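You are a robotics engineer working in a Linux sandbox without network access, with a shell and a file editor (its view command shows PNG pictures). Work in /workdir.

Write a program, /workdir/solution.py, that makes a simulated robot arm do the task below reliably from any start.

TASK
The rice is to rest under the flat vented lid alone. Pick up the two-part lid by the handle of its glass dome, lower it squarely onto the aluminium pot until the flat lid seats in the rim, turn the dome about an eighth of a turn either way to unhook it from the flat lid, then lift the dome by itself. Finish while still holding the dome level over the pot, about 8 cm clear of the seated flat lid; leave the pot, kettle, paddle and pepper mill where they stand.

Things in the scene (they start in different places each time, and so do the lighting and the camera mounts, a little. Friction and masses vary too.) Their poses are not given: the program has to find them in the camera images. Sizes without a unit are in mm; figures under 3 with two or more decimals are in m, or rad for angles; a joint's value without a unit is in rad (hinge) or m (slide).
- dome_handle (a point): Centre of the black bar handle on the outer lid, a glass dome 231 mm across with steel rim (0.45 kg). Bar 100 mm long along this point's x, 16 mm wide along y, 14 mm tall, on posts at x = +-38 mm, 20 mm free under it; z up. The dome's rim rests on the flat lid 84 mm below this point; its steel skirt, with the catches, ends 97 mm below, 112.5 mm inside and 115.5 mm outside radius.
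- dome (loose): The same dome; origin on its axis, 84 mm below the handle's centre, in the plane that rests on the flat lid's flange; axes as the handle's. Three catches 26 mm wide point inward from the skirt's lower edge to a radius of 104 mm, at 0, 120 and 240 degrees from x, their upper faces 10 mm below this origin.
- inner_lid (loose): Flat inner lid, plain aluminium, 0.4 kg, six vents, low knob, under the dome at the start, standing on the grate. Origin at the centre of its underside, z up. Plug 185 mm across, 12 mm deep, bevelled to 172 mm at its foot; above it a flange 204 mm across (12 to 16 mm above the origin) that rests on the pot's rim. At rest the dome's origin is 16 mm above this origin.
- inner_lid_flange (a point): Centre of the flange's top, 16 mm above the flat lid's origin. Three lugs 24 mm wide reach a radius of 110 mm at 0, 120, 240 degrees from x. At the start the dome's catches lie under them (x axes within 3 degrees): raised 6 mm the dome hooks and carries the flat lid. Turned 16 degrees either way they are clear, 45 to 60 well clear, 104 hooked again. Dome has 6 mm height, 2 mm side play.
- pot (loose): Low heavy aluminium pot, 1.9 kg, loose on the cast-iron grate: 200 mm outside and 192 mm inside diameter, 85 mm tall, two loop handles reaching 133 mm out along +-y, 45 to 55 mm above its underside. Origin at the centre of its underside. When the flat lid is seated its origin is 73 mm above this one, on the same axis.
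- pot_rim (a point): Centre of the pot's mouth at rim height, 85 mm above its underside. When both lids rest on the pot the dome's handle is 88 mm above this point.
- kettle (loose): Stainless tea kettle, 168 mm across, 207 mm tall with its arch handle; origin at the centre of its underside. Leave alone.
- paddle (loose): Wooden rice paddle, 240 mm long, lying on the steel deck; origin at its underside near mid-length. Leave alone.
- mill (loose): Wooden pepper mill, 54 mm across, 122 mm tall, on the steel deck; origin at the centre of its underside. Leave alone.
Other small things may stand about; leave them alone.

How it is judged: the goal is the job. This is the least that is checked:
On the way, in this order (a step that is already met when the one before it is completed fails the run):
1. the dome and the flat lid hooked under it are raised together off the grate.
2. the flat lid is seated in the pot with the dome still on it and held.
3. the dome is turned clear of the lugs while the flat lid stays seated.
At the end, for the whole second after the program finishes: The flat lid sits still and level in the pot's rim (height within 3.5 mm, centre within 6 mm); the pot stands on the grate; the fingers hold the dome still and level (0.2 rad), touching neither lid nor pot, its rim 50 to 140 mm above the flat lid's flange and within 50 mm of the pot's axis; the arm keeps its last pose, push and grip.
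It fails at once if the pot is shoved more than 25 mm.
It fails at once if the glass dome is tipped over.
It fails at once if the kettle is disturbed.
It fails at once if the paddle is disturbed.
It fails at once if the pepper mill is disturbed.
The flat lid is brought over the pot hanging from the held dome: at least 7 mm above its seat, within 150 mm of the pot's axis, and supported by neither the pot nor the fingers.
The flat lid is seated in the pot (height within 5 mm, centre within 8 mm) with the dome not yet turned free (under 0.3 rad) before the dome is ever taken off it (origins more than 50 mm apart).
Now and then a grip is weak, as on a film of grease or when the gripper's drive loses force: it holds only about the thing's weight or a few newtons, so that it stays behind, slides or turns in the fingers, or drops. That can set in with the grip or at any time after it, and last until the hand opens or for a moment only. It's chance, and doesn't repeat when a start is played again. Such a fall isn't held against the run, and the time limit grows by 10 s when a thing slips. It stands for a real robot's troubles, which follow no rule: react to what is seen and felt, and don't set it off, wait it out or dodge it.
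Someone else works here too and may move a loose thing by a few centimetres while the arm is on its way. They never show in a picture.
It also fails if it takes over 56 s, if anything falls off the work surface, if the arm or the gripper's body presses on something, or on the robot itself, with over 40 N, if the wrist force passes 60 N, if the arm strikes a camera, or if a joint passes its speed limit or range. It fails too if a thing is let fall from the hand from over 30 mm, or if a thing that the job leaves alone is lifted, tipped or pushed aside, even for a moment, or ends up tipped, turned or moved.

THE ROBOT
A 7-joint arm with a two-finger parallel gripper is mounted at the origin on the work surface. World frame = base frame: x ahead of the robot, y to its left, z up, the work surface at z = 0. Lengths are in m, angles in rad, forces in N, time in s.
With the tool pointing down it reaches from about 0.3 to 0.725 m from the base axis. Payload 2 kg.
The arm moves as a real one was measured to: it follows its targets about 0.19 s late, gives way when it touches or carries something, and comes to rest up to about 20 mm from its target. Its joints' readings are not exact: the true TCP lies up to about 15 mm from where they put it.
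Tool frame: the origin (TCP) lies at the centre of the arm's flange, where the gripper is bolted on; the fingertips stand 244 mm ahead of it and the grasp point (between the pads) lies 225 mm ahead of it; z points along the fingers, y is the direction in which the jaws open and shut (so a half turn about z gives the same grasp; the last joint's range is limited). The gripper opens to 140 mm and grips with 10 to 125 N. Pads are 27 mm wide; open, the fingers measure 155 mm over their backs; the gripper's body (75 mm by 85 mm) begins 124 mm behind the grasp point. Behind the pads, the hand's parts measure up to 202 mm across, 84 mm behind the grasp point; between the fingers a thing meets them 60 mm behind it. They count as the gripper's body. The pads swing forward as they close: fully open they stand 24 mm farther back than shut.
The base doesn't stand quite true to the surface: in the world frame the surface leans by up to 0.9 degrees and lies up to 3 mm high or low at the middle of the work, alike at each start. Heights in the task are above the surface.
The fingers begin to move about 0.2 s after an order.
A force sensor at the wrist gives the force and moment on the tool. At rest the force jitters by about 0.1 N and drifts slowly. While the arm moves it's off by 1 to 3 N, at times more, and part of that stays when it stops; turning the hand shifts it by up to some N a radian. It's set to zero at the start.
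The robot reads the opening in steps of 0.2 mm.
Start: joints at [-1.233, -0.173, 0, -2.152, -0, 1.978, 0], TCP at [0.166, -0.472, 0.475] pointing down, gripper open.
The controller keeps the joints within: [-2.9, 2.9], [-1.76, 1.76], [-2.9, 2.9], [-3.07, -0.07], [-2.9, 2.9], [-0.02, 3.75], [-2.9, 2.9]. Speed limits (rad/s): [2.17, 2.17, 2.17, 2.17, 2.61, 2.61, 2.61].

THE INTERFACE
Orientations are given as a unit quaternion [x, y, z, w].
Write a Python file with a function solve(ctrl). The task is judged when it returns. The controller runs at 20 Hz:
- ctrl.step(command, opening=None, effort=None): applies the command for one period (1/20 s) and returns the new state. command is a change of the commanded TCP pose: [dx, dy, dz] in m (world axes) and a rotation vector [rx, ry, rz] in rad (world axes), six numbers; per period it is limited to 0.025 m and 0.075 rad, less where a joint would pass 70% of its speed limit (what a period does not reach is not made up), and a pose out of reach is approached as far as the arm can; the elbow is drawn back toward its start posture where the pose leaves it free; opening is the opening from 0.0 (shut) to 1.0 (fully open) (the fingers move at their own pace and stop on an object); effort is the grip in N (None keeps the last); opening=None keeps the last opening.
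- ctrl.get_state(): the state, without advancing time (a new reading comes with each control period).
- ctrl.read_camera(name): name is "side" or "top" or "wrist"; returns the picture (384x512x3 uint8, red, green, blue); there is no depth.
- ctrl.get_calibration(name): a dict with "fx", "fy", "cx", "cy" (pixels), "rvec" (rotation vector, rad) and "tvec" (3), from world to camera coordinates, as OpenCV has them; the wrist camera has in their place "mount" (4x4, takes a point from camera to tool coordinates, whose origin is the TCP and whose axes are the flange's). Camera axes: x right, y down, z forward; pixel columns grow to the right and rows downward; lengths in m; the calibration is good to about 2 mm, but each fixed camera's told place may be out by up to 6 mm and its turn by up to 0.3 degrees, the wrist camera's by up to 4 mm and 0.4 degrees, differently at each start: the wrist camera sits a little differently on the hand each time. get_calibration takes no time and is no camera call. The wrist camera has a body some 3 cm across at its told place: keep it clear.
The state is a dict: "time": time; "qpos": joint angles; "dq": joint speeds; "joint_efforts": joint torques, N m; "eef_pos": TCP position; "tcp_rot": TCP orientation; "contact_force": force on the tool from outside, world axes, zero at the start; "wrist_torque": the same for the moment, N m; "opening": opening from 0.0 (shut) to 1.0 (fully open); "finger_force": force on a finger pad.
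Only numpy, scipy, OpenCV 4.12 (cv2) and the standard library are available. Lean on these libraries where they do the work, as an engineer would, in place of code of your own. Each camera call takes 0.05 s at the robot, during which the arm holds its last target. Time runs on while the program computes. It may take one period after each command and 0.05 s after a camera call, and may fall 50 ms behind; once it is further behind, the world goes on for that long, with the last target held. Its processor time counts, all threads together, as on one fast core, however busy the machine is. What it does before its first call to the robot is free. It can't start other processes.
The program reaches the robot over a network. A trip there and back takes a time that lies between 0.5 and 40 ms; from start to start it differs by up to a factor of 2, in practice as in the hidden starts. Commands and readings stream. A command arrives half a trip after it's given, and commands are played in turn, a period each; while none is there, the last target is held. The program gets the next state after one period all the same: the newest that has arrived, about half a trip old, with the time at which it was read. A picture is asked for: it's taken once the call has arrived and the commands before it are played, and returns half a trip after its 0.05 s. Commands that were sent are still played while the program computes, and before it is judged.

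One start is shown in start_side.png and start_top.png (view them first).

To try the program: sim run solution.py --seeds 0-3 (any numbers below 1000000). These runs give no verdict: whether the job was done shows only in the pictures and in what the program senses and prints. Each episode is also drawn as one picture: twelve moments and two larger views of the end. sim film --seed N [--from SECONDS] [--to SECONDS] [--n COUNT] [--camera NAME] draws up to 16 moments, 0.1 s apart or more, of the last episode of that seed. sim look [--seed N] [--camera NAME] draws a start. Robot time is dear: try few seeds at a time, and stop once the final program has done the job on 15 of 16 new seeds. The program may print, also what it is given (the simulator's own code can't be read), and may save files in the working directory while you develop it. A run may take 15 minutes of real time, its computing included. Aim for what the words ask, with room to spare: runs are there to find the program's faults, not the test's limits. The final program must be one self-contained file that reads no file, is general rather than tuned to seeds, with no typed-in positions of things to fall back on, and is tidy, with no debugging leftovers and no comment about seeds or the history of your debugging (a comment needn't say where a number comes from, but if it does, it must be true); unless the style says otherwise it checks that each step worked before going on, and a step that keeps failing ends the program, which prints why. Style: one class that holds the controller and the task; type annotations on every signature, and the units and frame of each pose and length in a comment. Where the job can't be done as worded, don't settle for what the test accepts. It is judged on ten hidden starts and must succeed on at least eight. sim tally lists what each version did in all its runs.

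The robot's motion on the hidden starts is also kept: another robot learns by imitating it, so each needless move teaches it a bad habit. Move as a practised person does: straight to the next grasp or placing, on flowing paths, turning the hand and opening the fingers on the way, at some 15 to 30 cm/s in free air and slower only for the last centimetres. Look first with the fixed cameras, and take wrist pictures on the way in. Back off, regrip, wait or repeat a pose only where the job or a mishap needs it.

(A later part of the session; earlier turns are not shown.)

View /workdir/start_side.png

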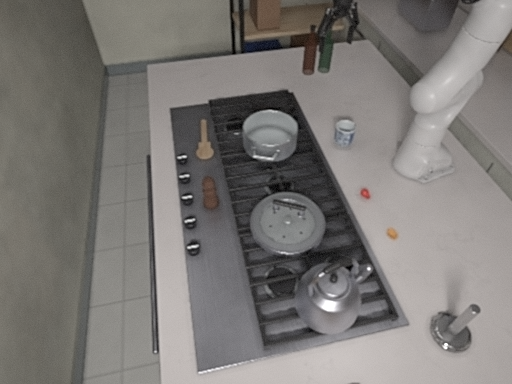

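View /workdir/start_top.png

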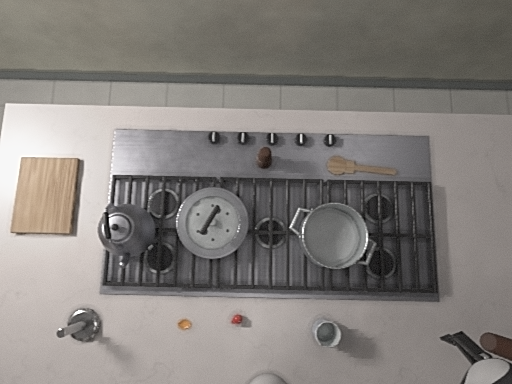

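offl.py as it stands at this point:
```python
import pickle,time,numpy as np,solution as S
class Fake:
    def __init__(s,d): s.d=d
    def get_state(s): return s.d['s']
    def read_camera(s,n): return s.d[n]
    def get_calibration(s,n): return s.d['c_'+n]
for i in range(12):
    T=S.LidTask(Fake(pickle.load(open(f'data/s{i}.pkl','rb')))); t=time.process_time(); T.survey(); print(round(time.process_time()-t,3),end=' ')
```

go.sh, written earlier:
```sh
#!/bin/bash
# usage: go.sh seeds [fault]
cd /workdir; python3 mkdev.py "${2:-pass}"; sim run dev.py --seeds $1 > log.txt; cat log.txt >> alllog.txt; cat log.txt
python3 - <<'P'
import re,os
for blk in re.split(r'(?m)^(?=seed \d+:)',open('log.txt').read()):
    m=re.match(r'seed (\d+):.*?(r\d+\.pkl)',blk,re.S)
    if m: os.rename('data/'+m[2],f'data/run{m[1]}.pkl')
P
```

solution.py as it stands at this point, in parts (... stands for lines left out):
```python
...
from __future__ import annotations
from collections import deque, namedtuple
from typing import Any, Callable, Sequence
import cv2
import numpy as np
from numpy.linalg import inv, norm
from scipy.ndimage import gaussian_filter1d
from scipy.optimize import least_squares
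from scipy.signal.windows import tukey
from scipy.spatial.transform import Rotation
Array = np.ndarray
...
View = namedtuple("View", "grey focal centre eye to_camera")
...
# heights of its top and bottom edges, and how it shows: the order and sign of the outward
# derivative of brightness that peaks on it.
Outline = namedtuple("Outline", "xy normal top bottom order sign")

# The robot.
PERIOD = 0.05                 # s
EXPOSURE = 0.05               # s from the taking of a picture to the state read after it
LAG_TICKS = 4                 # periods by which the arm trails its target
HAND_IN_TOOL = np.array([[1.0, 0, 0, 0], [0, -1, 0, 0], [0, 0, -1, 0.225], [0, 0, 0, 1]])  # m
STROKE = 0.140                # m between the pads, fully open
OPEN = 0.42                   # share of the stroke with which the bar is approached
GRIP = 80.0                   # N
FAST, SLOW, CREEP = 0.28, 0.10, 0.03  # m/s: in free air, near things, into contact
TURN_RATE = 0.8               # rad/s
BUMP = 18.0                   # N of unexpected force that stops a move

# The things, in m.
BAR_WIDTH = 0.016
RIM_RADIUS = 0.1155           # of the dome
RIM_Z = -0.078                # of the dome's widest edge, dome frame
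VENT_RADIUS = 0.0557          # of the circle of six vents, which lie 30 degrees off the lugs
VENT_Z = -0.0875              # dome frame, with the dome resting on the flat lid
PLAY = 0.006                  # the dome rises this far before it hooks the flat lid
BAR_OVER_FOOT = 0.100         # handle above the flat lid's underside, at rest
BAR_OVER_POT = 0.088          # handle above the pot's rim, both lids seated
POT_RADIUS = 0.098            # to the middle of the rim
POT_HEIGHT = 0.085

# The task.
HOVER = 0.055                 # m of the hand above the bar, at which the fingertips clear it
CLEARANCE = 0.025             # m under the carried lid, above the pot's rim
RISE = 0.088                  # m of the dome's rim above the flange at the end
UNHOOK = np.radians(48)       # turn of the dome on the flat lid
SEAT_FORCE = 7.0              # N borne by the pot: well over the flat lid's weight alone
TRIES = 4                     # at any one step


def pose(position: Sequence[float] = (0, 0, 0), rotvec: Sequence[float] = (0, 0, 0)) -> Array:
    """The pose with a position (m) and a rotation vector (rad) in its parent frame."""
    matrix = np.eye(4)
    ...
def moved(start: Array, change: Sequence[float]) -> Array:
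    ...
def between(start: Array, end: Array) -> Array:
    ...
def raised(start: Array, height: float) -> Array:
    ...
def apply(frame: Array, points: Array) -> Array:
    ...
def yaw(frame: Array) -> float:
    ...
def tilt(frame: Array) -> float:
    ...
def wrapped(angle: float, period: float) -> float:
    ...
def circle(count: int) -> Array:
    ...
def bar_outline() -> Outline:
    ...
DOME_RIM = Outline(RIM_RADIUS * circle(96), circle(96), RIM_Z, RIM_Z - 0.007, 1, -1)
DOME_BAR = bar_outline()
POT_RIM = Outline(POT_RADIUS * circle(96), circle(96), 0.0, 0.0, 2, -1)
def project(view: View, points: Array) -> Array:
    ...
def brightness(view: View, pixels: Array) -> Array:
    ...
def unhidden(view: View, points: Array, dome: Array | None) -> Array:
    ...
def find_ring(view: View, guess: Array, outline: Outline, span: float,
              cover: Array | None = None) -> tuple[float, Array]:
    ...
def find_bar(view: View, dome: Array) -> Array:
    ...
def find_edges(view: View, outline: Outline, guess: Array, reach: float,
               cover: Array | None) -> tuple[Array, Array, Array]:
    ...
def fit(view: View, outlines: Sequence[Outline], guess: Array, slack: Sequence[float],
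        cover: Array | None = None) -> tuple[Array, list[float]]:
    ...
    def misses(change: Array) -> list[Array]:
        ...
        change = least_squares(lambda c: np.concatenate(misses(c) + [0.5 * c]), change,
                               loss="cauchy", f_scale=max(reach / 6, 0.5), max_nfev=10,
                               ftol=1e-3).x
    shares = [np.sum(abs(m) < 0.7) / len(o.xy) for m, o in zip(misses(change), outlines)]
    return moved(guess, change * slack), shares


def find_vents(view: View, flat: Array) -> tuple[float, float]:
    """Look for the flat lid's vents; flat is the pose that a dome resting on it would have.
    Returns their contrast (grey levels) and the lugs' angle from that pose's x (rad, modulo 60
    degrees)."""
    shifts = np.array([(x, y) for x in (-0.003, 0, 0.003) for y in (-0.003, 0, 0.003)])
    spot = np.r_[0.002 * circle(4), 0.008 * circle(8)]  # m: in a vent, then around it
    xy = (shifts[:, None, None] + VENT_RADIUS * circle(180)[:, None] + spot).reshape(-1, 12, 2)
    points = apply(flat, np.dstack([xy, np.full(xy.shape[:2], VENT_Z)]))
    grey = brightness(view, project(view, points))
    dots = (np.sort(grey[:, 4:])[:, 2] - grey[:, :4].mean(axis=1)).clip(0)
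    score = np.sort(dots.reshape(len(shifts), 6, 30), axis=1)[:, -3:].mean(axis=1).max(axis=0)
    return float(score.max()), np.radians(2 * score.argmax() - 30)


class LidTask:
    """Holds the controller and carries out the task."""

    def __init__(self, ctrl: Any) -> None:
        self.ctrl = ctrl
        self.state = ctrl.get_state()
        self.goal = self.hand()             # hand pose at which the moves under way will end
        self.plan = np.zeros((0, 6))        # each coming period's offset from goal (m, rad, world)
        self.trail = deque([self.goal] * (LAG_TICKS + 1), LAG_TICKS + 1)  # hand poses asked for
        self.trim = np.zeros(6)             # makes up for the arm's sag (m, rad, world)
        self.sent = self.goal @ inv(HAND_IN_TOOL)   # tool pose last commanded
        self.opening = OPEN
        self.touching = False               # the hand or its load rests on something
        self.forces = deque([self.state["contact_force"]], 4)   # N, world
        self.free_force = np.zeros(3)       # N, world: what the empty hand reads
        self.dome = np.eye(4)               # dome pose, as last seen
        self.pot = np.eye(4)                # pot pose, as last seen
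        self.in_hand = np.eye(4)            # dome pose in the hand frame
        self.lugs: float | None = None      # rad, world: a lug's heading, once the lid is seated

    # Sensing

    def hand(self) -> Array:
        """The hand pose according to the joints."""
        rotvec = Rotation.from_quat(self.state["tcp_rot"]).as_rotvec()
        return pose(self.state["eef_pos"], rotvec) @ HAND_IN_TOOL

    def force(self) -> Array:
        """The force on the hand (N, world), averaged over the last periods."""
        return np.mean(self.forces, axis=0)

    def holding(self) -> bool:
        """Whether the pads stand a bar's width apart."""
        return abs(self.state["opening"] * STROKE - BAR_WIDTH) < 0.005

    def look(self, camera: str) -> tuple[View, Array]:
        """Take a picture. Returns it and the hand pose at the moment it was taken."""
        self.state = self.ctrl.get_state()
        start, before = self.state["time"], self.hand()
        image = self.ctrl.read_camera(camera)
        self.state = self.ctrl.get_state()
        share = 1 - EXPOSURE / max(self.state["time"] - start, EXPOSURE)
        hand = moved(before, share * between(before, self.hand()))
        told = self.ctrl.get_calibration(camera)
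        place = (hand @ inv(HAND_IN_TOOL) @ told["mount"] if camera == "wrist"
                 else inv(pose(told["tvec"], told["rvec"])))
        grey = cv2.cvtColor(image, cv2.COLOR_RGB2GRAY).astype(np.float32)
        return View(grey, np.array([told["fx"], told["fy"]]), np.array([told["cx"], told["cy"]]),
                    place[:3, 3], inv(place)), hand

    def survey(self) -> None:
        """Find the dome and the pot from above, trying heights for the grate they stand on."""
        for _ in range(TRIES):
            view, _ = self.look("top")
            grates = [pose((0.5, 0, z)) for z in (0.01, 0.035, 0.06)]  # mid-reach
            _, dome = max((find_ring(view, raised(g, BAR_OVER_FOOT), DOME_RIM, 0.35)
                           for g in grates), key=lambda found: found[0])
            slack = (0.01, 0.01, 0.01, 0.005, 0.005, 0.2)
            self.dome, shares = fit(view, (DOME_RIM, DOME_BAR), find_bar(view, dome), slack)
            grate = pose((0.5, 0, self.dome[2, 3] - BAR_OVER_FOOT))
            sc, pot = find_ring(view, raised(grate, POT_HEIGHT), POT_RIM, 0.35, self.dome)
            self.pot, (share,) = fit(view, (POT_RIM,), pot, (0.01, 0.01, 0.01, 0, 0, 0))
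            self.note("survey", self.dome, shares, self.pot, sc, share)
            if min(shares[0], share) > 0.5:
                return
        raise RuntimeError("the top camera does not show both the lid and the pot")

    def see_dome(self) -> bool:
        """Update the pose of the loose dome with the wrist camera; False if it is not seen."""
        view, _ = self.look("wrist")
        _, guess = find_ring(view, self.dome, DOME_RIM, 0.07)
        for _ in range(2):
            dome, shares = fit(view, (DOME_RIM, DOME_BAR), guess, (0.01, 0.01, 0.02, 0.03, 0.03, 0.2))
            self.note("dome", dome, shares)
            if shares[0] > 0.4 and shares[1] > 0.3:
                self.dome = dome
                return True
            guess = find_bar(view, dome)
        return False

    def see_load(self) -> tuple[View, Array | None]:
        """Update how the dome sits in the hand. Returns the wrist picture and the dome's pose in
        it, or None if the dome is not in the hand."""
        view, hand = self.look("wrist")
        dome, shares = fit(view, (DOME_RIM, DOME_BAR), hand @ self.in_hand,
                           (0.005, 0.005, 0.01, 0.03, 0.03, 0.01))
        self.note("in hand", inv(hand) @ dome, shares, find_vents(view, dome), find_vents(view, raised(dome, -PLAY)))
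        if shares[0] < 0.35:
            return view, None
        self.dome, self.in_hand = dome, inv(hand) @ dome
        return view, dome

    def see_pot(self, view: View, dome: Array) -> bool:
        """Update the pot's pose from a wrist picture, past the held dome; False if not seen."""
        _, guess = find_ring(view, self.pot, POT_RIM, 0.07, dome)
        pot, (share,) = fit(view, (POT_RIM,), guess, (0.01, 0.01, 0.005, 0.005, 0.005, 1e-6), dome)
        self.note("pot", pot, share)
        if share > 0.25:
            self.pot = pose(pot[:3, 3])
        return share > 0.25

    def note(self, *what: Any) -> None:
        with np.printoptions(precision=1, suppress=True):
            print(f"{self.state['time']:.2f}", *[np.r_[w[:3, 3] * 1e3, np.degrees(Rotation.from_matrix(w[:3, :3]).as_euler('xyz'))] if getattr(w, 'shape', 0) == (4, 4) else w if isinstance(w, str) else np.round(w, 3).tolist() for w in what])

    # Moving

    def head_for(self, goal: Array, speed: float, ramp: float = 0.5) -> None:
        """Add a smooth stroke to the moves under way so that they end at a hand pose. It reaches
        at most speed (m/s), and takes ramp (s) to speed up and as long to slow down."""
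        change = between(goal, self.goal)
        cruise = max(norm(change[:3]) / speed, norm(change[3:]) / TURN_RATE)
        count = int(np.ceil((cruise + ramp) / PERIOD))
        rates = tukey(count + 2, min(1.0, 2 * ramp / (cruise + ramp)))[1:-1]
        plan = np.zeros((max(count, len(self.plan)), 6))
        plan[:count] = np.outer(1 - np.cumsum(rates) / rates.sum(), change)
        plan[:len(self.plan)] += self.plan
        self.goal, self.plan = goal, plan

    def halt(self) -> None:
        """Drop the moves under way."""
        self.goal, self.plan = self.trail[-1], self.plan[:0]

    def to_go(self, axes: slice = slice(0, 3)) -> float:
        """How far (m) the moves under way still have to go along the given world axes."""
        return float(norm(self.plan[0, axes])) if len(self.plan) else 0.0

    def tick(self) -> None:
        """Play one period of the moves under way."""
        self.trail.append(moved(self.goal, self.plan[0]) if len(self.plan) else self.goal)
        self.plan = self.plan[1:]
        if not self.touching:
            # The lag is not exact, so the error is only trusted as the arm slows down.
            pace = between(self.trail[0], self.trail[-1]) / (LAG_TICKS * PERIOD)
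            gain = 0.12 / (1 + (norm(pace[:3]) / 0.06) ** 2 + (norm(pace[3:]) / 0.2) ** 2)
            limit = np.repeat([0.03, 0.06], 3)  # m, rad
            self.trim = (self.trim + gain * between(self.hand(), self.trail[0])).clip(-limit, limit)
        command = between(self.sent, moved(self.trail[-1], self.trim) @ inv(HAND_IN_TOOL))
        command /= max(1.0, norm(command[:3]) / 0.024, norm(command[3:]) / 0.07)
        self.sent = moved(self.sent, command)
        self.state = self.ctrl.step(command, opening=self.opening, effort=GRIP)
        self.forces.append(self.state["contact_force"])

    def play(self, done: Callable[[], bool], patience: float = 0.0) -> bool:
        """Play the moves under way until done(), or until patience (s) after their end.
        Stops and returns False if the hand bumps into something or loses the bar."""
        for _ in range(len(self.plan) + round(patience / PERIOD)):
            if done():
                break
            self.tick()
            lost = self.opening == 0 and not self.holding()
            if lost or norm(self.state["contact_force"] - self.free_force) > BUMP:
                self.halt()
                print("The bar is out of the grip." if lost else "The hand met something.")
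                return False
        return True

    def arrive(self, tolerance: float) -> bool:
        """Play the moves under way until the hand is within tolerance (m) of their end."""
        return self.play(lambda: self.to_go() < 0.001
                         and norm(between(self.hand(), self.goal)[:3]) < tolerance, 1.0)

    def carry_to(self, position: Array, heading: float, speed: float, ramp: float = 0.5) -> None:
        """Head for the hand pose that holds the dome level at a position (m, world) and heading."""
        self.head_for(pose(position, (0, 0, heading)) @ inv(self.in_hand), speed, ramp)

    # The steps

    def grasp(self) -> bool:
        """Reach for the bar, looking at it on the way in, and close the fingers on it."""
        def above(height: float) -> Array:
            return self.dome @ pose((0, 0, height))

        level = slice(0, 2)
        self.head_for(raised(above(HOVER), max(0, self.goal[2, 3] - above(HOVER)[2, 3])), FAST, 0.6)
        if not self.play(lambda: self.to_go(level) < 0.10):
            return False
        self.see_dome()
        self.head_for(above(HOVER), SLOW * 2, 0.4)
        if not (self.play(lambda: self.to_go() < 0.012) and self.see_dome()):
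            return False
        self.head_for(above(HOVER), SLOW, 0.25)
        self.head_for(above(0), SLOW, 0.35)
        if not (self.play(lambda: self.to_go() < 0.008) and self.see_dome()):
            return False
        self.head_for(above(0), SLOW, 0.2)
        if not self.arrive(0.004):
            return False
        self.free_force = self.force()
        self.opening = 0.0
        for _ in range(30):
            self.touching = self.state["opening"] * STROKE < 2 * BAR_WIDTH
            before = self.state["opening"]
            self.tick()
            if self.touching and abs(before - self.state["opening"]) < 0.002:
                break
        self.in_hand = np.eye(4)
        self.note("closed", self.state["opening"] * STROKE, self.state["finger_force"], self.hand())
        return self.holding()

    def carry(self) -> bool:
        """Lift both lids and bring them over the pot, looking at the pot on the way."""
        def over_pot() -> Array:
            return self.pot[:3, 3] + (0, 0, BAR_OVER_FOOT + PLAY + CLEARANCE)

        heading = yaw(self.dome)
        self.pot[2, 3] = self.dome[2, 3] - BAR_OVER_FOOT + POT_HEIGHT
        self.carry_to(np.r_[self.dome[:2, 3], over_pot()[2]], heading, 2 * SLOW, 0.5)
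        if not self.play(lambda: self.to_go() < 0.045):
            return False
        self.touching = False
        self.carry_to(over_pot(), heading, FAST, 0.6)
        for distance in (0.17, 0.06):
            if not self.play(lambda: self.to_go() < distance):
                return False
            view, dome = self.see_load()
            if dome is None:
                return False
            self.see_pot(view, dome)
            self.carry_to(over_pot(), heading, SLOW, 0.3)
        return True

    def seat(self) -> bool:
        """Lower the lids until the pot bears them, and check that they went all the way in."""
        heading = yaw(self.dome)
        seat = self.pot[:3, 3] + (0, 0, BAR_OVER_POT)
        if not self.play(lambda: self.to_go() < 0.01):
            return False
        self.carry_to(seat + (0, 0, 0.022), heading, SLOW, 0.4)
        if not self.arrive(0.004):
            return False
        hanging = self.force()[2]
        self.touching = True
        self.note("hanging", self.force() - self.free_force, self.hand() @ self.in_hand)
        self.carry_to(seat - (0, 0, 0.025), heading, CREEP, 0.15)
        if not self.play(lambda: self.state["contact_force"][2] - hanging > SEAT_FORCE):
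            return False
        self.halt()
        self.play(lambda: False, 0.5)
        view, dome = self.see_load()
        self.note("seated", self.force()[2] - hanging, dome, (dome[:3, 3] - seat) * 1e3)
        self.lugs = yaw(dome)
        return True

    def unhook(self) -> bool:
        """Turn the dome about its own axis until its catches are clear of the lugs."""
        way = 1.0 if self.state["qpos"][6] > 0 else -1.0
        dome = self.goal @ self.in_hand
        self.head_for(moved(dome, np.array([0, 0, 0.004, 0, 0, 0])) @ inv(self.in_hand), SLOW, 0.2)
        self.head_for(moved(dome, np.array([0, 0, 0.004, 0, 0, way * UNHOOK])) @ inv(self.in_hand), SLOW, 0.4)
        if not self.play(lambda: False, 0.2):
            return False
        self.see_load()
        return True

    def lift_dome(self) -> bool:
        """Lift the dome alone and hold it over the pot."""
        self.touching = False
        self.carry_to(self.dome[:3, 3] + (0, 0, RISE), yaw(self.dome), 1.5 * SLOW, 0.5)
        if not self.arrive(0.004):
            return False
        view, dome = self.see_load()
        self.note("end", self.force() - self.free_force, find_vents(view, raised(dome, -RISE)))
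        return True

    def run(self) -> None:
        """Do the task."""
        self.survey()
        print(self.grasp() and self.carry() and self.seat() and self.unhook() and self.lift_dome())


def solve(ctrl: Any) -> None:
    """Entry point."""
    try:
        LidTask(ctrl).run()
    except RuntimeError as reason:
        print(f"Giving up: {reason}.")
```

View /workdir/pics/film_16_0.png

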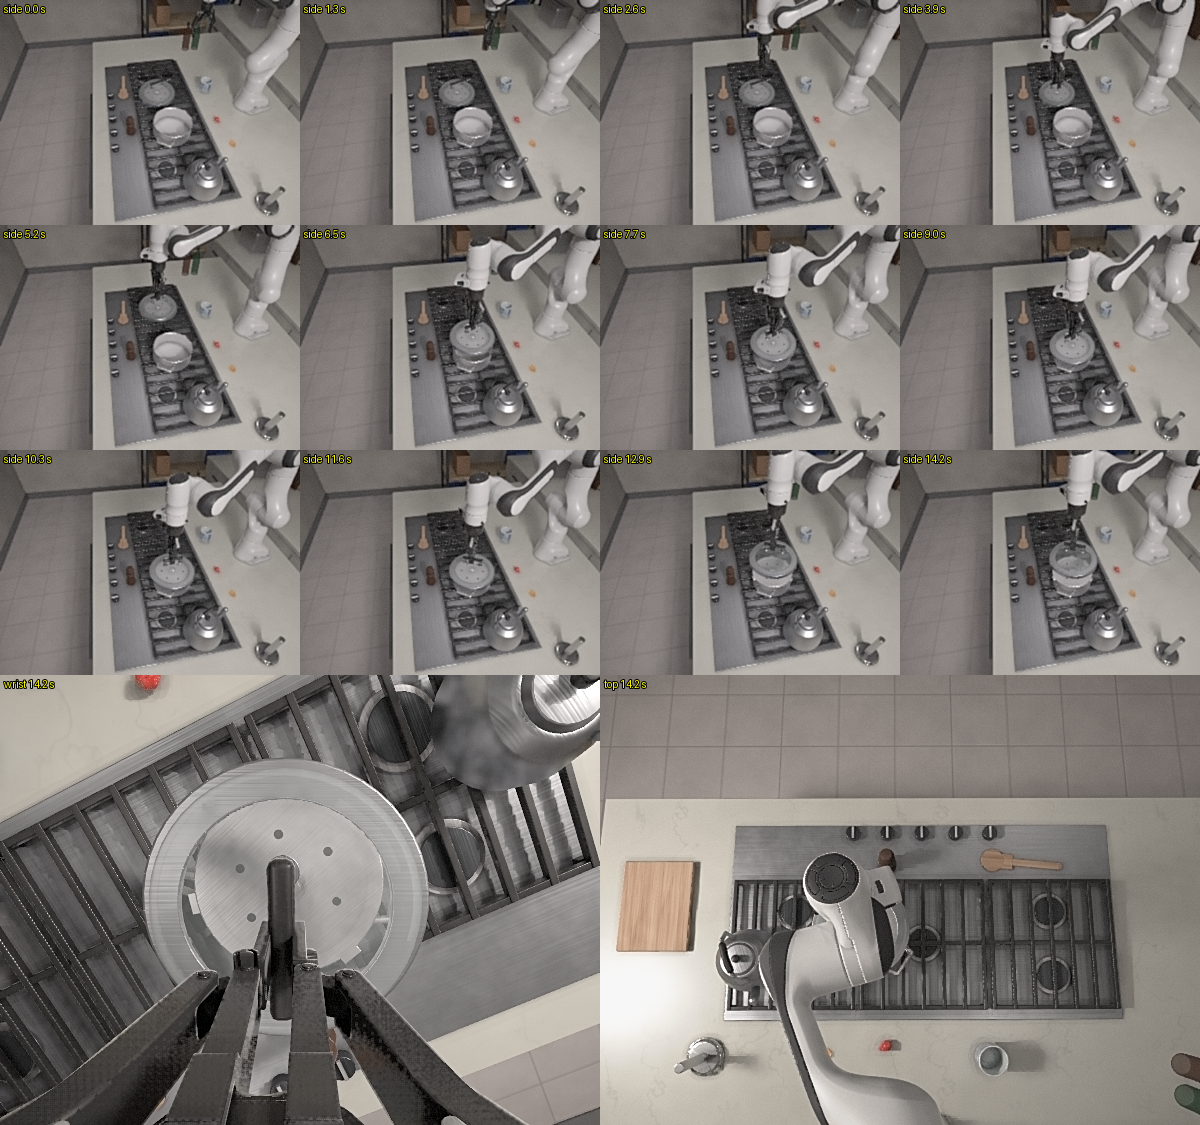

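```bash
cd /workdir; cat > t6.py <<'E'
import pickle,numpy as np,solution as S
from scipy.spatial.transform import Rotation as R
np.set_printoptions(precision=2,suppress=True,linewidth=200)
d=pickle.load(open('data/run0.pkl','rb'))
DH=[(0,.333,0),(0,0,-1),(0,.316,1),(.0825,0,1),(-.0825,.384,-1),(0,0,1),(.088,0,1)]
def fk(q):
    T=np.eye(4);Ts=[]
    for (a,dd,al),qi in zip(DH,q):
        T=T@S.pose((a,0,0),(al*np.pi/2,0,0))@S.pose((0,0,dd),(0,0,qi));Ts.append(T)
    return Ts,T@S.pose((0,0,.107))
def jac(Ts,p): return np.array([np.r_[np.cross(T[:3,2],p-T[:3,3]),T[:3,2]] for T in Ts]).T
for t in (4.2,7.5,12.8):
    s=min(d['log'],key=lambda s:abs(s['time']-t)); Ts,F=fk(s['qpos']); print(F[:3,3],s['eef_pos'],s['qpos'])
    J=jac(Ts,F[:3,3]); Jg=jac(Ts,(F@S.pose((0,0,.225)))[:3,3])
    for kx in (400,750):
        K=np.diag([40,30,50,25,35,25,10])+J.T@np.diag([kx]*3+[15]*3)@J
        C=Jg@np.linalg.inv(K)@Jg.T; print(kx,C[:,2]*1e3, np.diag(C)*1e3)
E
python3 t6.py
```

```text
[ 0.55 -0.15  0.36] [ 0.55 -0.15  0.36] [-0.47  0.14  0.21 -2.08 -0.06  2.24 -0.52]
400 [ 0.76 -0.31  1.99 -1.21 -2.6  -0.02] [ 3.12  2.94  1.99 14.33 20.98 42.3 ]
750 [ 0.41 -0.19  1.18 -0.74 -1.51 -0.01] [ 2.37  2.    1.18 14.01 18.79 41.92]
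[0.54 0.15 0.45] [0.54 0.15 0.45] [ 0.03  0.04  0.24 -1.96 -0.01  1.98 -0.05]
400 [ 0.63  0.1   1.97  0.39 -2.83 -0.06] [ 2.96  3.13  1.97 17.45 21.86 41.92]
750 [ 0.36  0.05  1.16  0.22 -1.63 -0.04] [ 2.3   2.21  1.16 17.14 19.5  41.53]
[0.55 0.15 0.53] [0.55 0.15 0.53] [ 0.23  0.01  0.04 -1.81 -0.    1.82  0.74]
400 [ 0.53  0.13  2.01  0.76 -3.04 -0.  ] [ 2.96  3.18  2.01 18.89 21.9  41.42]
750 [ 0.35  0.09  1.18  0.46 -1.83 -0.  ] [ 2.31  2.26  1.18 18.67 19.39 41.02]
```

```bash
cd /workdir; python3 - <<'E'
s=open('solution.py').read()
head,rest=s.split("class LidTask:")
head=head.replace("LAG_TICKS = 4  ","LAG_TICKS = 5  ")
head=head.replace("BUMP = 18.0                   # N of unexpected force that stops a move\n",
"""BUMP = 13.0                   # N of force, beyond the load, that stops a move
SAG = (0.0007, 0.002, 0.0027)  # per N of load the hand gives way: m inward, m down, rad of pitch
""")
head=head.replace("POT_HEIGHT = 0.085\n","""POT_HEIGHT = 0.085
DOME_WEIGHT, LIDS_WEIGHT = 4.4, 8.3   # N
""")
head=head.replace("UNHOOK = np.radians(48)       # turn of the dome on the flat lid\n","""UNHOOK = np.radians(50)       # turn of the dome on the flat lid
UNHOOKED = np.radians(35)     # least turn at which the dome is lifted
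""")
head=head.replace("TRIES = 4 ","VENT_CONTRAST = 0.2           # share by which vents are at least darker than the lid around them\nTRIES = 4 ")
a=head.index("def find_vents")
head=head[:a]+'''def fit_dome(view: View, guess: Array, lean: float) -> tuple[float, Array]:
    """Fit a loose dome near a guessed pose, whose tilt may be out by lean (rad). Returns a score,
    which is over 1 if both rim and bar are plainly there, and the pose."""
    slack = (0.01, 0.01, 0.02, lean, lean, 0.2)
    centre = pose((0, 0, RIM_Z))
    flat_rim = DOME_RIM._replace(top=0.0, bottom=DOME_RIM.bottom - RIM_Z)
    rim, _ = fit(view, (flat_rim,), guess @ centre, slack[:5] + (0,))
    dome, shares = fit(view, (DOME_RIM, DOME_BAR), find_bar(view, rim @ inv(centre)), slack)
    return min(shares) / 0.4, dome


def find_vents(view: View, flat: Array) -> tuple[float, float]:
    """Look for the flat lid's vents; flat is the pose that a dome resting on it would have.
    Returns their contrast and the lugs' angle from that pose's x (rad, modulo 60 degrees)."""
    shifts = np.array([(x, y) for x in (-0.003, 0, 0.003) for y in (-0.003, 0, 0.003)])  # m
    spot = np.r_[0.002 * circle(4), 0.008 * circle(8)]  # m: in a vent, then around it
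    xy = (shifts[:, None, None] + VENT_RADIUS * circle(180)[:, None] + spot).reshape(-1, 12, 2)
    points = apply(flat, np.dstack([xy, np.full(xy.shape[:2], VENT_Z)]))
    grey = brightness(view, project(view, points)) + 1
    dots = 1 - grey[:, :4].mean(axis=1) / np.sort(grey[:, 4:])[:, 1]
    # The hand and the bar may hide up to three of the six.
    score = np.sort(dots.reshape(len(shifts), 6, 30), axis=1)[:, -3].max(axis=0)
    plateau = (score - 0.8 * score.max()).clip(0)
    x, y = plateau @ circle(30)
    return float(score.max()), wrapped(np.arctan2(y, x) / 6 - np.pi / 6, np.pi / 3)


'''
body='''class LidTask:
    """Holds the controller and carries out the task. A step returns False after a mishap."""

    def __init__(self, ctrl: Any) -> None:
        self.ctrl = ctrl
        self.state = ctrl.get_state()
        self.goal = self.hand()             # hand pose at which the moves under way will end
        self.plan = np.zeros((0, 6))        # each coming period's offset from goal (m, rad, world)
        self.trail = deque([self.goal] * (LAG_TICKS + 1), LAG_TICKS + 1)  # hand poses asked for
        self.trim = np.zeros(6)             # makes up for the arm's offset (m, rad, world)
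        self.sent = self.goal @ inv(HAND_IN_TOOL)   # tool pose last commanded
        self.opening = OPEN
        self.touching = False               # the hand or its load rests on something
        self.load = 0.0                     # N that the arm is to bear
        self.borne = 0.0                    # N that it is braced for; follows load smoothly
        self.forces = deque([self.state["contact_force"]], 4)   # N, world
        self.free_force = np.zeros(3)       # N, world: what the empty hand reads
        self.dome = np.eye(4)               # dome pose, as last seen
        self.pot = np.eye(4)                # pot pose, as last seen
        self.stand = np.eye(4)              # dome pose where it last stood level on the grate
        self.in_hand = np.eye(4)            # dome pose in the hand frame
        self.gripped = np.eye(4)            # the same, when the fingers closed
        self.lugs: float | None = None      # rad, world: a lug's heading, once the lid is seated
        self.trouble = ""                   # the last mishap

    def mishap(self, what: str) -> bool:
        """Report what went wrong and drop the moves under way. Returns False."""
        print(f"{self.state['time']:.1f} s: {what}.")
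        self.trouble = what
        self.halt()
        return False

    # Sensing

    def hand(self) -> Array:
        """The hand pose according to the joints."""
        rotvec = Rotation.from_quat(self.state["tcp_rot"]).as_rotvec()
        return pose(self.state["eef_pos"], rotvec) @ HAND_IN_TOOL

    def force(self) -> Array:
        """The force on the hand (N, world), averaged over the last periods."""
        return np.mean(self.forces, axis=0)

    def holding(self) -> bool:
        """Whether the fingers are closed on something about as wide as the bar."""
        return self.opening == 0 and 0.5 < self.state["opening"] * STROKE / BAR_WIDTH < 1.6

    def slipped(self) -> bool:
        """Whether the dome has slid or swung in the fingers since they closed."""
        return self.gripped[2, 3] - self.in_hand[2, 3] > 0.004 or tilt(self.in_hand) > 0.07

    def seat(self) -> Array:
        """Where the handle is (m, world) when both lids rest on the pot."""
        return self.pot[:3, 3] + (0, 0, BAR_OVER_POT)

    def seated(self) -> bool:
        """Whether the dome was last seen level at its seat; on the rim it stands 12 mm higher."""
        miss = self.dome[:3, 3] - self.seat()
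        return norm(miss[:2]) < 0.015 and -0.008 < miss[2] < 0.007 and tilt(self.dome) < 0.06

    def look(self, camera: str) -> tuple[View, Array]:
        """Take a picture. Returns it and the hand pose at the moment it was taken."""
        self.state = self.ctrl.get_state()
        start, before = self.state["time"], self.hand()
        image = self.ctrl.read_camera(camera)
        self.state = self.ctrl.get_state()
        took = max(self.state["time"] - start, EXPOSURE)
        self.trail.extend([self.trail[-1]] * round(took / PERIOD))
        hand = moved(before, (1 - EXPOSURE / took) * between(before, self.hand()))
        told = self.ctrl.get_calibration(camera)
        place = (hand @ inv(HAND_IN_TOOL) @ told["mount"] if camera == "wrist"
                 else inv(pose(told["tvec"], told["rvec"])))
        grey = cv2.cvtColor(image, cv2.COLOR_RGB2GRAY).astype(np.float32)
        return View(grey, np.array([told["fx"], told["fy"]]), np.array([told["cx"], told["cy"]]),
                    place[:3, 3], inv(place)), hand

    def survey(self) -> None:
        """Find the dome and the pot from above, trying heights for the grate they stand on."""
        def whole_reach(height: float) -> Array:
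            return pose((0.5, 0, height))

        for _ in range(TRIES):
            view, _ = self.look("top")
            _, guess = max((find_ring(view, whole_reach(z + BAR_OVER_FOOT), DOME_RIM, 0.35)
                            for z in (0.01, 0.035, 0.06)), key=lambda found: found[0])
            score, dome = fit_dome(view, guess, 0.005)
            self.dome = self.stand = pose(dome[:3, 3], (0, 0, yaw(dome)))
            rim_height = dome[2, 3] - BAR_OVER_FOOT + POT_HEIGHT
            _, guess = find_ring(view, whole_reach(rim_height), POT_RIM, 0.35, dome)
            self.pot, (share,) = fit(view, (POT_RIM,), guess, (0.01, 0.01, 0.01, 0, 0, 0))
            self.note("survey", self.dome, score, self.pot, share)  # DBG
            if score > 1 and share > 0.5:
                return
        raise RuntimeError("the top camera does not show both the lid and the pot")

    def see_dome(self) -> bool:
        """Update the pose of the loose dome with the wrist camera; False if it is not seen."""
        view, _ = self.look("wrist")
        score, dome = fit_dome(view, find_ring(view, self.dome, DOME_RIM, 0.07)[1], 0.03)
        self.note("dome", dome, score)  # DBG
        if score > 1:
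            self.dome = dome
        return score > 1

    def search_dome(self) -> bool:
        """Look for a fallen dome under the hand, at any height and tilt it may have come to."""
        view, hand = self.look("wrist")
        leans = [np.zeros(2), *(0.22 * circle(8)), *(0.44 * circle(12))]  # rad, about world x, y
        heading = pose(rotvec=(0, 0, yaw(self.dome)))
        rings = [find_ring(view, pose((*hand[:2, 3], self.stand[2, 3] + RIM_Z + rise), (*lean, 0))
                           @ heading @ pose((0, 0, -RIM_Z)), DOME_RIM, 0.14)
                 for lean in leans for rise in np.arange(-0.02, 0.11, 0.02)]
        rings.sort(key=lambda found: -found[0])
        score, dome = max((fit_dome(view, guess, 0.1) for _, guess in rings[:12]),
                          key=lambda found: found[0])
        self.note("search", dome, score)  # DBG
        if score > 1:
            self.dome = dome
        return score > 1

    def see_load(self) -> View | None:
        """Update how the dome sits in the hand. Returns the picture, or None if it is not there."""
        view, hand = self.look("wrist")
        for swing in (0, 0.12, -0.12, 0.24, -0.24):  # rad, about the line between the pads
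            dome, shares = fit(view, (DOME_RIM, DOME_BAR),
                               hand @ pose(rotvec=(0, swing, 0)) @ self.in_hand,
                               (0.005, 0.005, 0.01, 0.03, 0.03, 0.02))
            self.note("in hand", inv(hand) @ dome, shares, find_vents(view, raised(dome, -PLAY / 2)))  # DBG
            if shares[0] > 0.35:
                self.dome, self.in_hand = dome, inv(hand) @ dome
                return view
        return None

    def see_pot(self, view: View) -> bool:
        """Update the pot's pose from a wrist picture, past the held dome; False if not seen."""
        _, guess = find_ring(view, self.pot, POT_RIM, 0.07, self.dome)
        pot, (share,) = fit(view, (POT_RIM,), guess, (0.01, 0.01, 0.005, 0.005, 0.005, 0),
                            self.dome)
        self.note("pot", pot, share)  # DBG
        if share > 0.28:
            self.pot = pose(pot[:3, 3])
        return share > 0.28

    def note(self, *what: Any) -> None:  # DBG
        with np.printoptions(precision=1, suppress=True):  # DBG
            print(f"{self.state['time']:.2f}", *[np.r_[w[:3, 3] * 1e3, np.degrees(Rotation.from_matrix(w[:3, :3]).as_euler('xyz'))] if getattr(w, 'shape', 0) == (4, 4) else w if isinstance(w, str) else np.round(w, 2).tolist() for w in what])  # DBG

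    # Moving

    def head_for(self, goal: Array, speed: float, ramp: float) -> None:
        """Add a smooth stroke to the moves under way so that they end at a hand pose. It reaches
        at most speed (m/s), and takes ramp (s) to speed up and as long to slow down."""
        change = between(goal, self.goal)
        cruise = max(norm(change[:3]) / speed, norm(change[3:]) / TURN_RATE)
        count = int(np.ceil((cruise + ramp) / PERIOD))
        rates = tukey(count + 2, min(1.0, 2 * ramp / (cruise + ramp)))[1:-1]
        plan = np.zeros((max(count, len(self.plan)), 6))
        plan[:count] = np.outer(1 - np.cumsum(rates) / rates.sum(), change)
        plan[:len(self.plan)] += self.plan
        self.goal, self.plan = goal, plan

    def carry_to(self, position: Array, speed: float, ramp: float) -> None:
        """Head for the hand pose that holds the dome level, with its handle at a position
        (m, world), keeping its heading."""
        heading = yaw(self.goal @ self.in_hand)
        self.head_for(pose(position, (0, 0, heading)) @ inv(self.in_hand), speed, ramp)

    def halt(self) -> None:
        """Drop the moves under way."""
        self.goal, self.plan = self.trail[-1], self.plan[:0]

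    def to_go(self, axes: int = 3) -> float:
        """How far (m) the moves under way still have to go, in space or (axes=2) in plan."""
        return float(norm(self.plan[0, :axes])) if len(self.plan) else 0.0

    def off_goal(self, axes: int = 3) -> float:
        """How far (m) the hand is from the end of the moves, in space or (axes=2) in plan."""
        return float(norm(self.hand()[:axes, 3] - self.goal[:axes, 3]))

    def tick(self) -> None:
        """Play one period of the moves under way."""
        target = moved(self.goal, self.plan[0]) if len(self.plan) else self.goal
        self.trail.append(target)
        self.plan = self.plan[1:]
        if not self.touching:
            # The lag is not exact, so the error is only trusted as the arm slows down.
            pace = between(self.trail[0], target) / (LAG_TICKS * PERIOD)
            gain = 0.12 / (1 + (norm(pace[:3]) / 0.08) ** 2 + (norm(pace[3:]) / 0.3) ** 2)
            limit = np.repeat([0.025, 0.06], 3)  # m, rad
            self.trim = (self.trim + gain * between(self.hand(), self.trail[0])).clip(-limit, limit)
        self.borne += 0.25 * (self.load - self.borne)
        x, y = target[:2, 3] / norm(target[:2, 3])
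        brace = self.borne * np.array([x * SAG[0], y * SAG[0], SAG[1], y * SAG[2], -x * SAG[2], 0])
        command = between(self.sent, moved(target, self.trim + brace) @ inv(HAND_IN_TOOL))
        command /= max(1.0, norm(command[:3]) / 0.024, norm(command[3:]) / 0.07)
        self.sent = moved(self.sent, command)
        self.state = self.ctrl.step(command, opening=self.opening, effort=GRIP)
        self.forces.append(self.state["contact_force"])

    def play(self, done: Callable[[], bool] = lambda: False, patience: float = 0.0) -> bool:
        """Play the moves under way until done(), or until patience (s) after their end.
        Stops and returns False if the hand loses the bar or bumps into something."""
        for _ in range(len(self.plan) + round(patience / PERIOD)):
            if done():
                break
            self.tick()
            if self.opening == 0 and not self.holding():
                return self.mishap("the bar is out of the grip")
            if norm(self.state["contact_force"] - self.free_force) > BUMP + self.borne:
                return self.mishap("the hand met something")
        return True

    def lower_onto(self, rest: Array, weight: float) -> bool:
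        """Lower a load of the given weight (N) until it is borne from below; rest is where its
        handle should then be (m, world). False after a mishap or if nothing is there."""
        def borne_from_below() -> bool:
            support = self.state["contact_force"][2] - hanging
            self.touching = self.touching or support > 2.0
            if self.touching:
                self.load = float(np.clip(weight - support, 0, weight))
            return support > SEAT_SHARE * weight

        self.carry_to(rest + (0, 0, 0.022), SLOW, 0.35)
        if not self.play(lambda: self.to_go() < 0.003 and self.off_goal(2) < 0.003, 1.5):
            return False
        hanging = self.force()[2]
        self.note("hanging", self.force() - self.free_force, self.hand() @ self.in_hand)  # DBG
        self.carry_to(rest - (0, 0, 0.025), CREEP, 0.15)
        if not self.play(borne_from_below, 0.5):
            return False
        if not borne_from_below():
            return self.mishap("nothing bears the lid")
        self.halt()
        self.load = 0.0
        return True

    # The steps

    def grasp(self) -> bool:
        """Reach for the bar, looking at it on the way in, and close the fingers on it."""
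        def above(height: float) -> Array:
            return self.dome @ pose((0, 0, height))

        def aside() -> float:
            return float(norm((inv(self.dome) @ self.goal)[:2, 3]))

        if aside() > 0.012:
            clear = above(HOVER)
            self.head_for(raised(clear, max(0, self.goal[2, 3] - clear[2, 3])), FAST, 0.6)
            if not self.play(lambda: self.to_go(2) < 0.09):
                return False
            self.see_dome()
            self.head_for(above(HOVER), 2 * SLOW, 0.4)
            if not self.play(lambda: self.to_go() < 0.015):
                return False
            if not self.see_dome():
                return self.mishap("the dome is not under the hand")
            self.head_for(above(HOVER), 2 * SLOW, 0.25)
            if not self.play(lambda: self.to_go(2) < 0.010):
                return False
        self.head_for(above(0), SLOW, 0.35)
        if not self.play(lambda: self.to_go() < 0.008):
            return False
        if not self.see_dome() or aside() > 0.018:
            return self.mishap("the bar is not between the fingers")
        self.head_for(above(0), SLOW, 0.2)
        if not self.play(lambda: self.off_goal() < 0.006, 1.0):
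            return False
        if self.off_goal() > 0.010:
            return self.mishap("the hand does not get down to the bar")
        self.free_force = self.force()
        self.opening = 0.0
        for _ in range(round(1.0 / PERIOD)):
            self.tick()
            self.touching = self.state["opening"] * STROKE < 2 * BAR_WIDTH
            if self.state["finger_force"] > GRIP / 2:
                break
        along, _, depth = (inv(self.hand()) @ self.dome)[:3, 3]
        self.in_hand = self.gripped = pose((along, 0, depth))
        self.note("closed", self.state["opening"] * STROKE * 1e3, self.state["finger_force"], self.in_hand)  # DBG
        if not self.holding() or self.state["finger_force"] < GRIP / 2:
            return self.mishap("the fingers have no firm hold of the bar")
        return True

    def carry(self) -> bool:
        """Lift both lids and bring them over the pot, looking at the pot on the way."""
        def over_pot() -> Array:
            return self.pot[:3, 3] + (0, 0, BAR_OVER_FOOT + PLAY + CLEARANCE)

        start = self.dome
        top = max(over_pot()[2], start[2, 3] + 0.03 + RIM_RADIUS * np.sin(tilt(start)))
        self.load = LIDS_WEIGHT
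        self.carry_to(np.r_[start[:2, 3], top], 2 * SLOW, 0.5)
        if not self.play(lambda: self.to_go() < 0.4 * (top - start[2, 3])):
            return False
        self.touching = False
        view = self.see_load()
        if view is None or self.slipped():
            return self.mishap("the dome slips in the fingers")
        if find_vents(view, raised(self.dome, -PLAY))[0] < VENT_CONTRAST:
            return self.mishap("the flat lid does not hang from the dome")
        if norm(start[:2, 3] - self.pot[:2, 3]) < 2 * RIM_RADIUS and not self.play():
            return False
        if norm(start[:2, 3] - self.pot[:2, 3]) > SIGHT:
            self.carry_to(over_pot(), FAST, 0.6)
            if not self.play(lambda: self.to_go(2) < 0.08):
                return False
            view = self.see_load()
        if view is not None and not self.see_pot(view):
            # The lids hide the pot: look from the side they came from.
            back = (self.stand[:3, 3] - over_pot()) * (1, 1, 0)
            self.carry_to(over_pot() + back / norm(back) * SIGHT, FAST, 0.4)
            if not self.play(patience=0.2):
                return False
            view = self.see_load()
            if view is not None and not self.see_pot(view):
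                return self.mishap("the pot is not to be seen")
        if view is None:
            return self.mishap("the dome slips in the fingers")
        self.carry_to(over_pot(), 2 * SLOW, 0.35)
        return self.play(lambda: self.to_go(2) < 0.015)

    def place(self) -> bool:
        """Seat the lids in the pot, unless the flat lid is there already."""
        if self.lugs is not None:
            return True
        if not self.seated() and tilt(self.dome) < 0.06 and self.dome[2, 3] < self.seat()[2] - 0.04:
            self.stand = self.dome
            self.pot[2, 3] = self.dome[2, 3] - BAR_OVER_FOOT + POT_HEIGHT
        for _ in range(TRIES):
            if not self.seated() and not (self.carry() and self.lower_onto(self.seat(), LIDS_WEIGHT)):
                return False
            view = self.see_load()
            if view is None:
                return self.mishap("the dome slips in the fingers")
            self.note("seat", self.dome, (self.dome[:3, 3] - self.seat()) * 1e3)  # DBG
            if self.seated():
                self.lugs = yaw(self.dome) + find_vents(view, self.dome)[1]
                return not self.slipped() or self.mishap("the dome slips in the fingers")
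            self.mishap("the lid stands on the pot's rim")
        raise RuntimeError("the flat lid does not go into the pot")

    def unhook(self) -> bool:
        """Turn the dome about its own axis until its catches are well clear of the lugs."""
        for _ in range(TRIES):
            turned = wrapped(yaw(self.dome) - self.lugs, 2 * np.pi / 3)
            self.note("turned", np.degrees(turned))  # DBG
            if abs(turned) > UNHOOKED:
                return True
            # Go on the way it is turned, or else toward the middle of the last joint's range.
            way = np.sign(turned if abs(turned) > 0.2 else self.state["qpos"][6]) or 1.0
            self.load = 0.8 * DOME_WEIGHT
            end = self.hand() @ self.in_hand @ pose(rotvec=(0, 0, way * UNHOOK - turned))
            self.head_for(end @ inv(self.in_hand), SLOW, 0.35)
            if not self.play(patience=0.1):
                return False
            view = self.see_load()
            if view is None:
                return self.mishap("the dome slips in the fingers")
            # The vents show whether the flat lid was dragged along, which can only be this way.
            contrast, angle = find_vents(view, self.dome)
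            if contrast > VENT_CONTRAST:
                likely = self.lugs + way * np.radians(20)
                self.lugs = likely + wrapped(yaw(self.dome) + angle - likely, np.pi / 3)
            if self.slipped():
                return self.mishap("the dome slips in the fingers")
        raise RuntimeError("the dome does not turn on the flat lid")

    def lift_dome(self) -> bool:
        """Lift the dome alone, bring it to rest over the pot, and check what was left below."""
        def at_rest() -> bool:
            return self.off_goal() < 0.006 and np.abs(self.state["dq"]).max() < 0.025

        self.load = DOME_WEIGHT
        self.carry_to(self.dome[:3, 3] + (0, 0, RISE), 1.5 * SLOW, 0.5)
        if not self.play(lambda: self.to_go() < RISE / 2):
            return False
        self.touching = False
        if not self.play(at_rest, 1.0):
            return False
        view = self.see_load()
        if view is None or self.slipped() or not self.holding():
            return self.mishap("the dome slips in the fingers")
        below = pose(self.seat())
        left, carried = find_vents(view, below)[0], find_vents(view, raised(self.dome, -PLAY))[0]
        self.note("end", self.dome, self.force() - self.free_force, left, carried)  # DBG
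        if carried > max(left, VENT_CONTRAST):
            self.lugs = None
            return self.mishap("the flat lid came up with the dome")
        return True

    def let_go(self) -> None:
        """After a mishap: set down what is still held, open the hand and find the dome again."""
        if self.holding() and not self.touching:
            over_pot = norm(self.dome[:2, 3] - self.pot[:2, 3]) < 0.04
            rest = self.seat() if over_pot else self.stand[:3, 3]
            here = (self.goal @ self.in_hand)[:3, 3]
            self.carry_to(np.r_[rest[:2], max(here[2], rest[2] + 0.022)], FAST, 0.4)
            weight = LIDS_WEIGHT if self.lugs is None else DOME_WEIGHT
            if self.play(lambda: self.to_go() < 0.015):
                self.lower_onto(rest, weight)
            if self.holding() and not self.touching:
                raise RuntimeError(f"the lid cannot be set down: {self.trouble}")
            self.dome = self.hand() @ self.in_hand
        self.opening, self.load = OPEN, 0.0
        self.head_for(self.hand(), SLOW, 0.2)
        self.play(lambda: self.state["opening"] > 0.9 * OPEN, 1.0)
        self.touching = False
        if self.see_dome() and (norm((inv(self.dome) @ self.goal)[:2, 3]) < 0.012):
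            return
        for _ in range(2):
            lookout = np.r_[self.goal[:2, 3], max(self.goal[2, 3], self.seat()[2] + 1.5 * HOVER)]
            self.head_for(pose(lookout, (0, 0, yaw(self.goal))), 2 * SLOW, 0.4)
            self.play(patience=0.3)
            if self.search_dome():
                return
        raise RuntimeError("the dome is not to be seen")

    def run(self) -> None:
        """Do the task, taking hold afresh after a mishap."""
        self.survey()
        for attempt in range(TRIES + 1):
            if attempt:
                self.let_go()
            if self.grasp() and self.place() and self.unhook() and self.lift_dome():
                print("The flat lid is in the pot and the dome is held over it.")
                return
        raise RuntimeError(f"time and again {self.trouble}")


def solve(ctrl: Any) -> None:
    """Entry point."""
    try:
        LidTask(ctrl).run()
    except RuntimeError as reason:
        print(f"Giving up: {reason}.")
'''
head=head.replace("SEAT_FORCE = 7.0              # N borne by the pot: well over the flat lid's weight alone","SEAT_SHARE = 0.85             # of its weight taken off the hand when a load is down\nSIGHT = 0.14                  # m beside the pot from which the wrist camera sees it past the lids")
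open('solution.py','w').write(head+body)
E
python3 offl.py; ./go.sh 1-3
```

```text
0.16 survey [ 546.4 -145.3  127.7    0.     0.    17. ] 1.8 [530.1 162.1 107.5   0.    0.    0. ] 0.99
0.058 0.15 survey [505.9 214.3 126.1   0.    0.   -7.5] 2.34 [ 487.5 -173.8  106.4    0.     0.     0. ] 0.92
0.052 0.14 survey [ 524.4 -158.8  135.9    0.     0.   -30.6] 2.34 [492.1 162.3 112.7   0.    0.    0. ] 1.0
0.049 0.17 survey [470.2 153.2 130.7   0.    0.  -23.3] 2.19 [ 471.7 -183.9  110.6    0.     0.     0. ] 0.95
0.051 0.17 survey [ 519.  -180.9  120.3    0.     0.   -22.5] 2.03 [555.  181.1  98.6   0.    0.    0. ] 0.98
0.052 0.17 survey [540.3 194.7 127.1   0.    0.  -34.4] 1.41 [ 465.4 -183.5  106.4    0.     0.     0. ] 0.99
0.054 0.15 survey [ 558.1 -166.5  129.7    0.     0.   -14.3] 2.34 [512.5 165.2 106.8   0.    0.    0. ] 0.98
0.05 0.14 survey [524.6 199.7 127.4   0.    0.   20.9] 1.17 [ 492.6 -150.1  106.1    0.     0.     0. ] 0.97
0.051 0.17 survey [ 546.3 -187.7  131.7    0.     0.   -10.2] 2.27 [492.3 206.7 107.2   0.    0.    0. ] 0.96
0.053 0.16 survey [554.8 162.3 132.3   0.    0.   25.9] 2.42 [ 539.9 -144.1  107.3    0.     0.     0. ] 0.91
0.052 0.16 survey [ 512.6 -199.7  121.2    0.     0.    24.2] 2.19 [557.7 158.4 101.8   0.    0.    0. ] 0.99
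0.051 0.15 survey [ 469.7 -145.3  131.1    0.     0.   -23.4] 2.03 [467.9 175.9 109.3   0.    0.    0. ] 0.98
0.051 seed 1: ran (16.12 s, 0.07 s of it while the program computed)
  peaks (forces smoothed over 0.04 s; joint_speed as a share of its limit): {'wrist_N': 10.58, 'joint_speed': 0.31}
  printed:
    0.07 survey [505.9 214.3 126.2   0.    0.   -7.5] 2.34 [ 487.5 -173.9  106.1    0.     0.     0. ] 0.93
    2.92 dome [524.6 194.7 136.5  -0.9  -1.   -8.3] 1.77
    3.46 dome [524.7 195.1 137.7  -0.5  -0.8  -8.6] 1.82
    4.19 dome [523.1 198.1 138.   -0.5  -1.4  -8.1] 1.72
    4.99 closed 13.22 79.42 [-3.   0.   5.4  0.   0.   0. ]
    5.62 in hand [-2.4 -2.9  6.5 -0.2 -0.3 -0.2] [0.61, 0.69] [0.33, 0.01]
    7.06 in hand [-4.  -3.   3.6  0.  -1.5 -0.3] [0.64, 0.41] [0.34, 0.01]
    7.06 pot [ 497.9 -192.1  125.5   -2.2   -1.7    0. ] 0.51
    8.21 hanging [-0.24, 0.68, -9.48] [ 495.  -191.5  233.1   -0.3    0.5   -8.6]
    9.55 in hand [-2.5 -2.8  6.6 -0.5 -1.1 -0.1] [0.59, 0.56] [0.31, -0.0]
    9.55 seat [ 503.3 -193.3  214.3   -0.7    0.3   -8.1] [5.39, -1.2, 0.87]
    9.55 turned 0.2
    11.18 in hand [-2.9 -2.9  7.2 -0.3 -1.2  0.3] [0.61, 0.72] [0.35, 0.2]
    11.18 turned -10.05
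    13.12 in hand [-4.6 -2.9  5.8 -0.8 -1.8 -0.3] [0.6, 0.5] [0.31, 0.25]
    13.12 turned 45.96
    14.80 in hand [-2.5 -2.8  6.7 -0.3 -0.8 -0.1] [0.65, 0.72] [0.02, 0.31]
    14.80 end [ 507.3 -193.5  301.9    0.7    1.     5.6] [-0.2, 0.73, -4.99] 0.19 0.02
    The flat lid is in the pot and the dome is held over it.
    r1799224281807316999.pkl
seed 2: ran (17.6 s, 0.07 s of it while the program computed)
  peaks (forces smoothed over 0.04 s; joint_speed as a share of its limit): {'wrist_N': 10.01, 'joint_speed': 0.29}
  printed:
    0.07 survey [ 524.5 -159.1  135.3    0.     0.   -30.3] 2.42 [492.1 162.3 112.6   0.    0.    0. ] 1.0
    1.87 dome [ 529.1 -173.   137.1   -1.    -0.6  -32.2] 1.41
    2.40 dome [ 528.9 -171.9  136.8   -0.6   -0.5  -32.4] 1.95
    3.13 dome [ 528.7 -169.7  137.    -0.4   -0.8  -32.2] 1.69
    3.88 closed 13.22 78.97 [-3.8  0.   4.2  0.   0.   0. ]
    4.57 in hand [-2.7  1.   5.3 -0.1  0.1  0.5] [0.54, 0.53] [0.35, -0.01]
    5.85 in hand [-3.3  0.6  4.5  0.4 -1.4 -0.2] [0.61, 0.47] [0.33, -0.01]
    5.85 pot [501.9 152.4 121.4   0.2  -0.   -0. ] 0.58
    7.25 hanging [-0.78, 0.11, -7.36] [500.6 150.5 230.2  -0.4   0.4 -32.7]
    8.33 in hand [-3.2  0.2 -0.9 -0.  -1.2 -2.1] [0.62, 0.5] [0.31, 0.04]
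    8.33 seat [506.  154.3 216.4  -0.2   0.6 -34.3] [4.07, 1.89, 7.07]
    8.3 s: the lid stands on the pot's rim.
    8.92 in hand [-3.4  0.7 -1.1  0.1 -1.5 -0.3] [0.67, 0.53] [0.32, 0.0]
    8.9 s: the dome slips in the fingers.
    10.02 hanging [-0.43, 0.06, -8.34] [503.5 153.9 233.5   0.1   0.3 -32.6]
    11.75 dome [496.5 152.2 210.8   0.3  -0.8 -32.4] 1.43
    11.83 dome [496.4 152.2 210.8   0.3  -0.9 -32.5] 1.43
    12.28 closed 12.77 79.37 [-0.3  0.  -0.6  0.   0.   0. ]
    12.37 in hand [ 0.3  0.5 -0.3  0.5 -1.2 -0.4] [0.57, 0.56] [0.31, 0.0]
    12.37 seat [495.8 151.1 211.1   0.4  -0.6 -32.9] [-6.16, -1.24, 1.7]
    12.37 turned -0.93
    14.05 in hand [-0.6  0.7 -0.2  0.3 -2.  -0.3] [0.61, 0.69] [0.31, 0.24]
    14.05 turned 45.97
    16.28 in hand [-0.8  0.6 -0.2  0.4 -2.2 -0.2] [0.67, 0.72] [0.01, 0.14]
    16.28 end [493.6 152.4 300.6  -0.3   0.   18.4] [-0.47, 0.58, -3.62] 0.28 0.01
    The flat lid is in the pot and the dome is held over it.
    r1799224287175685019.pkl
seed 3: ran (13.67 s, 0.07 s of it while the program computed)
  peaks (forces smoothed over 0.04 s; joint_speed as a share of its limit): {'wrist_N': 10.24, 'joint_speed': 0.3}
  printed:
    0.07 survey [470.1 153.2 130.7   0.    0.  -23.2] 2.19 [ 471.7 -183.9  110.5    0.     0.     0. ] 0.95
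    2.69 dome [480.5 149.9 137.1  -0.6  -0.9 -24.9] 2.14
    3.23 dome [479.2 148.4 138.6  -0.4  -0.8 -24.6] 1.88
    3.98 dome [478.7 150.8 139.4  -0.2  -0.9 -24.7] 1.64
    4.72 closed 13.0 79.08 [-1.3  0.   3.6  0.   0.   0. ]
    5.42 in hand [-0.1 -0.2  3.5  0.2  0.1 -0.2] [0.51, 0.56] [0.33, 0.01]
    6.72 in hand [-1.2 -0.3  3.   0.4 -0.9 -0.1] [0.65, 0.56] [0.38, -0.0]
    6.72 pot [ 474.5 -190.5  130.4    0.     0.     0. ] 0.41
    7.42 hanging [-0.6, -1.88, -7.85] [ 472.9 -189.5  259.1    0.6   -1.7  -26.2]
    8.92 in hand [-1.4 -0.1  4.8 -0.2 -1.3 -0.2] [0.53, 0.75] [0.37, -0.0]
    8.92 seat [ 477.7 -192.6  214.8   -1.    -0.6  -24.7] [3.24, -2.14, -3.63]
    8.92 turned -0.06
    10.56 in hand [-1.3  0.2  3.4 -0.4 -1.1 -0. ] [0.62, 0.78] [0.38, 0.27]
    10.56 turned 45.47
    12.35 in hand [-0.5 -0.1  3.2  0.1 -0.8 -0.1] [0.6, 0.62] [0.01, -0.23]
    12.35 end [ 479.9 -188.8  302.3    0.3    0.6   25.6] [-0.66, -0.18, -4.66] 0.37 0.01
    The flat lid is in the pot and the dome is held over it.
    r1799224278007275877.pkl
seed 1 drawn, picture: /workdir/pics/film_19_1.png
seed 2 drawn, picture: /workdir/pics/film_19_2.png
seed 3 drawn, picture: /workdir/pics/film_19_3.png
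3 run
```

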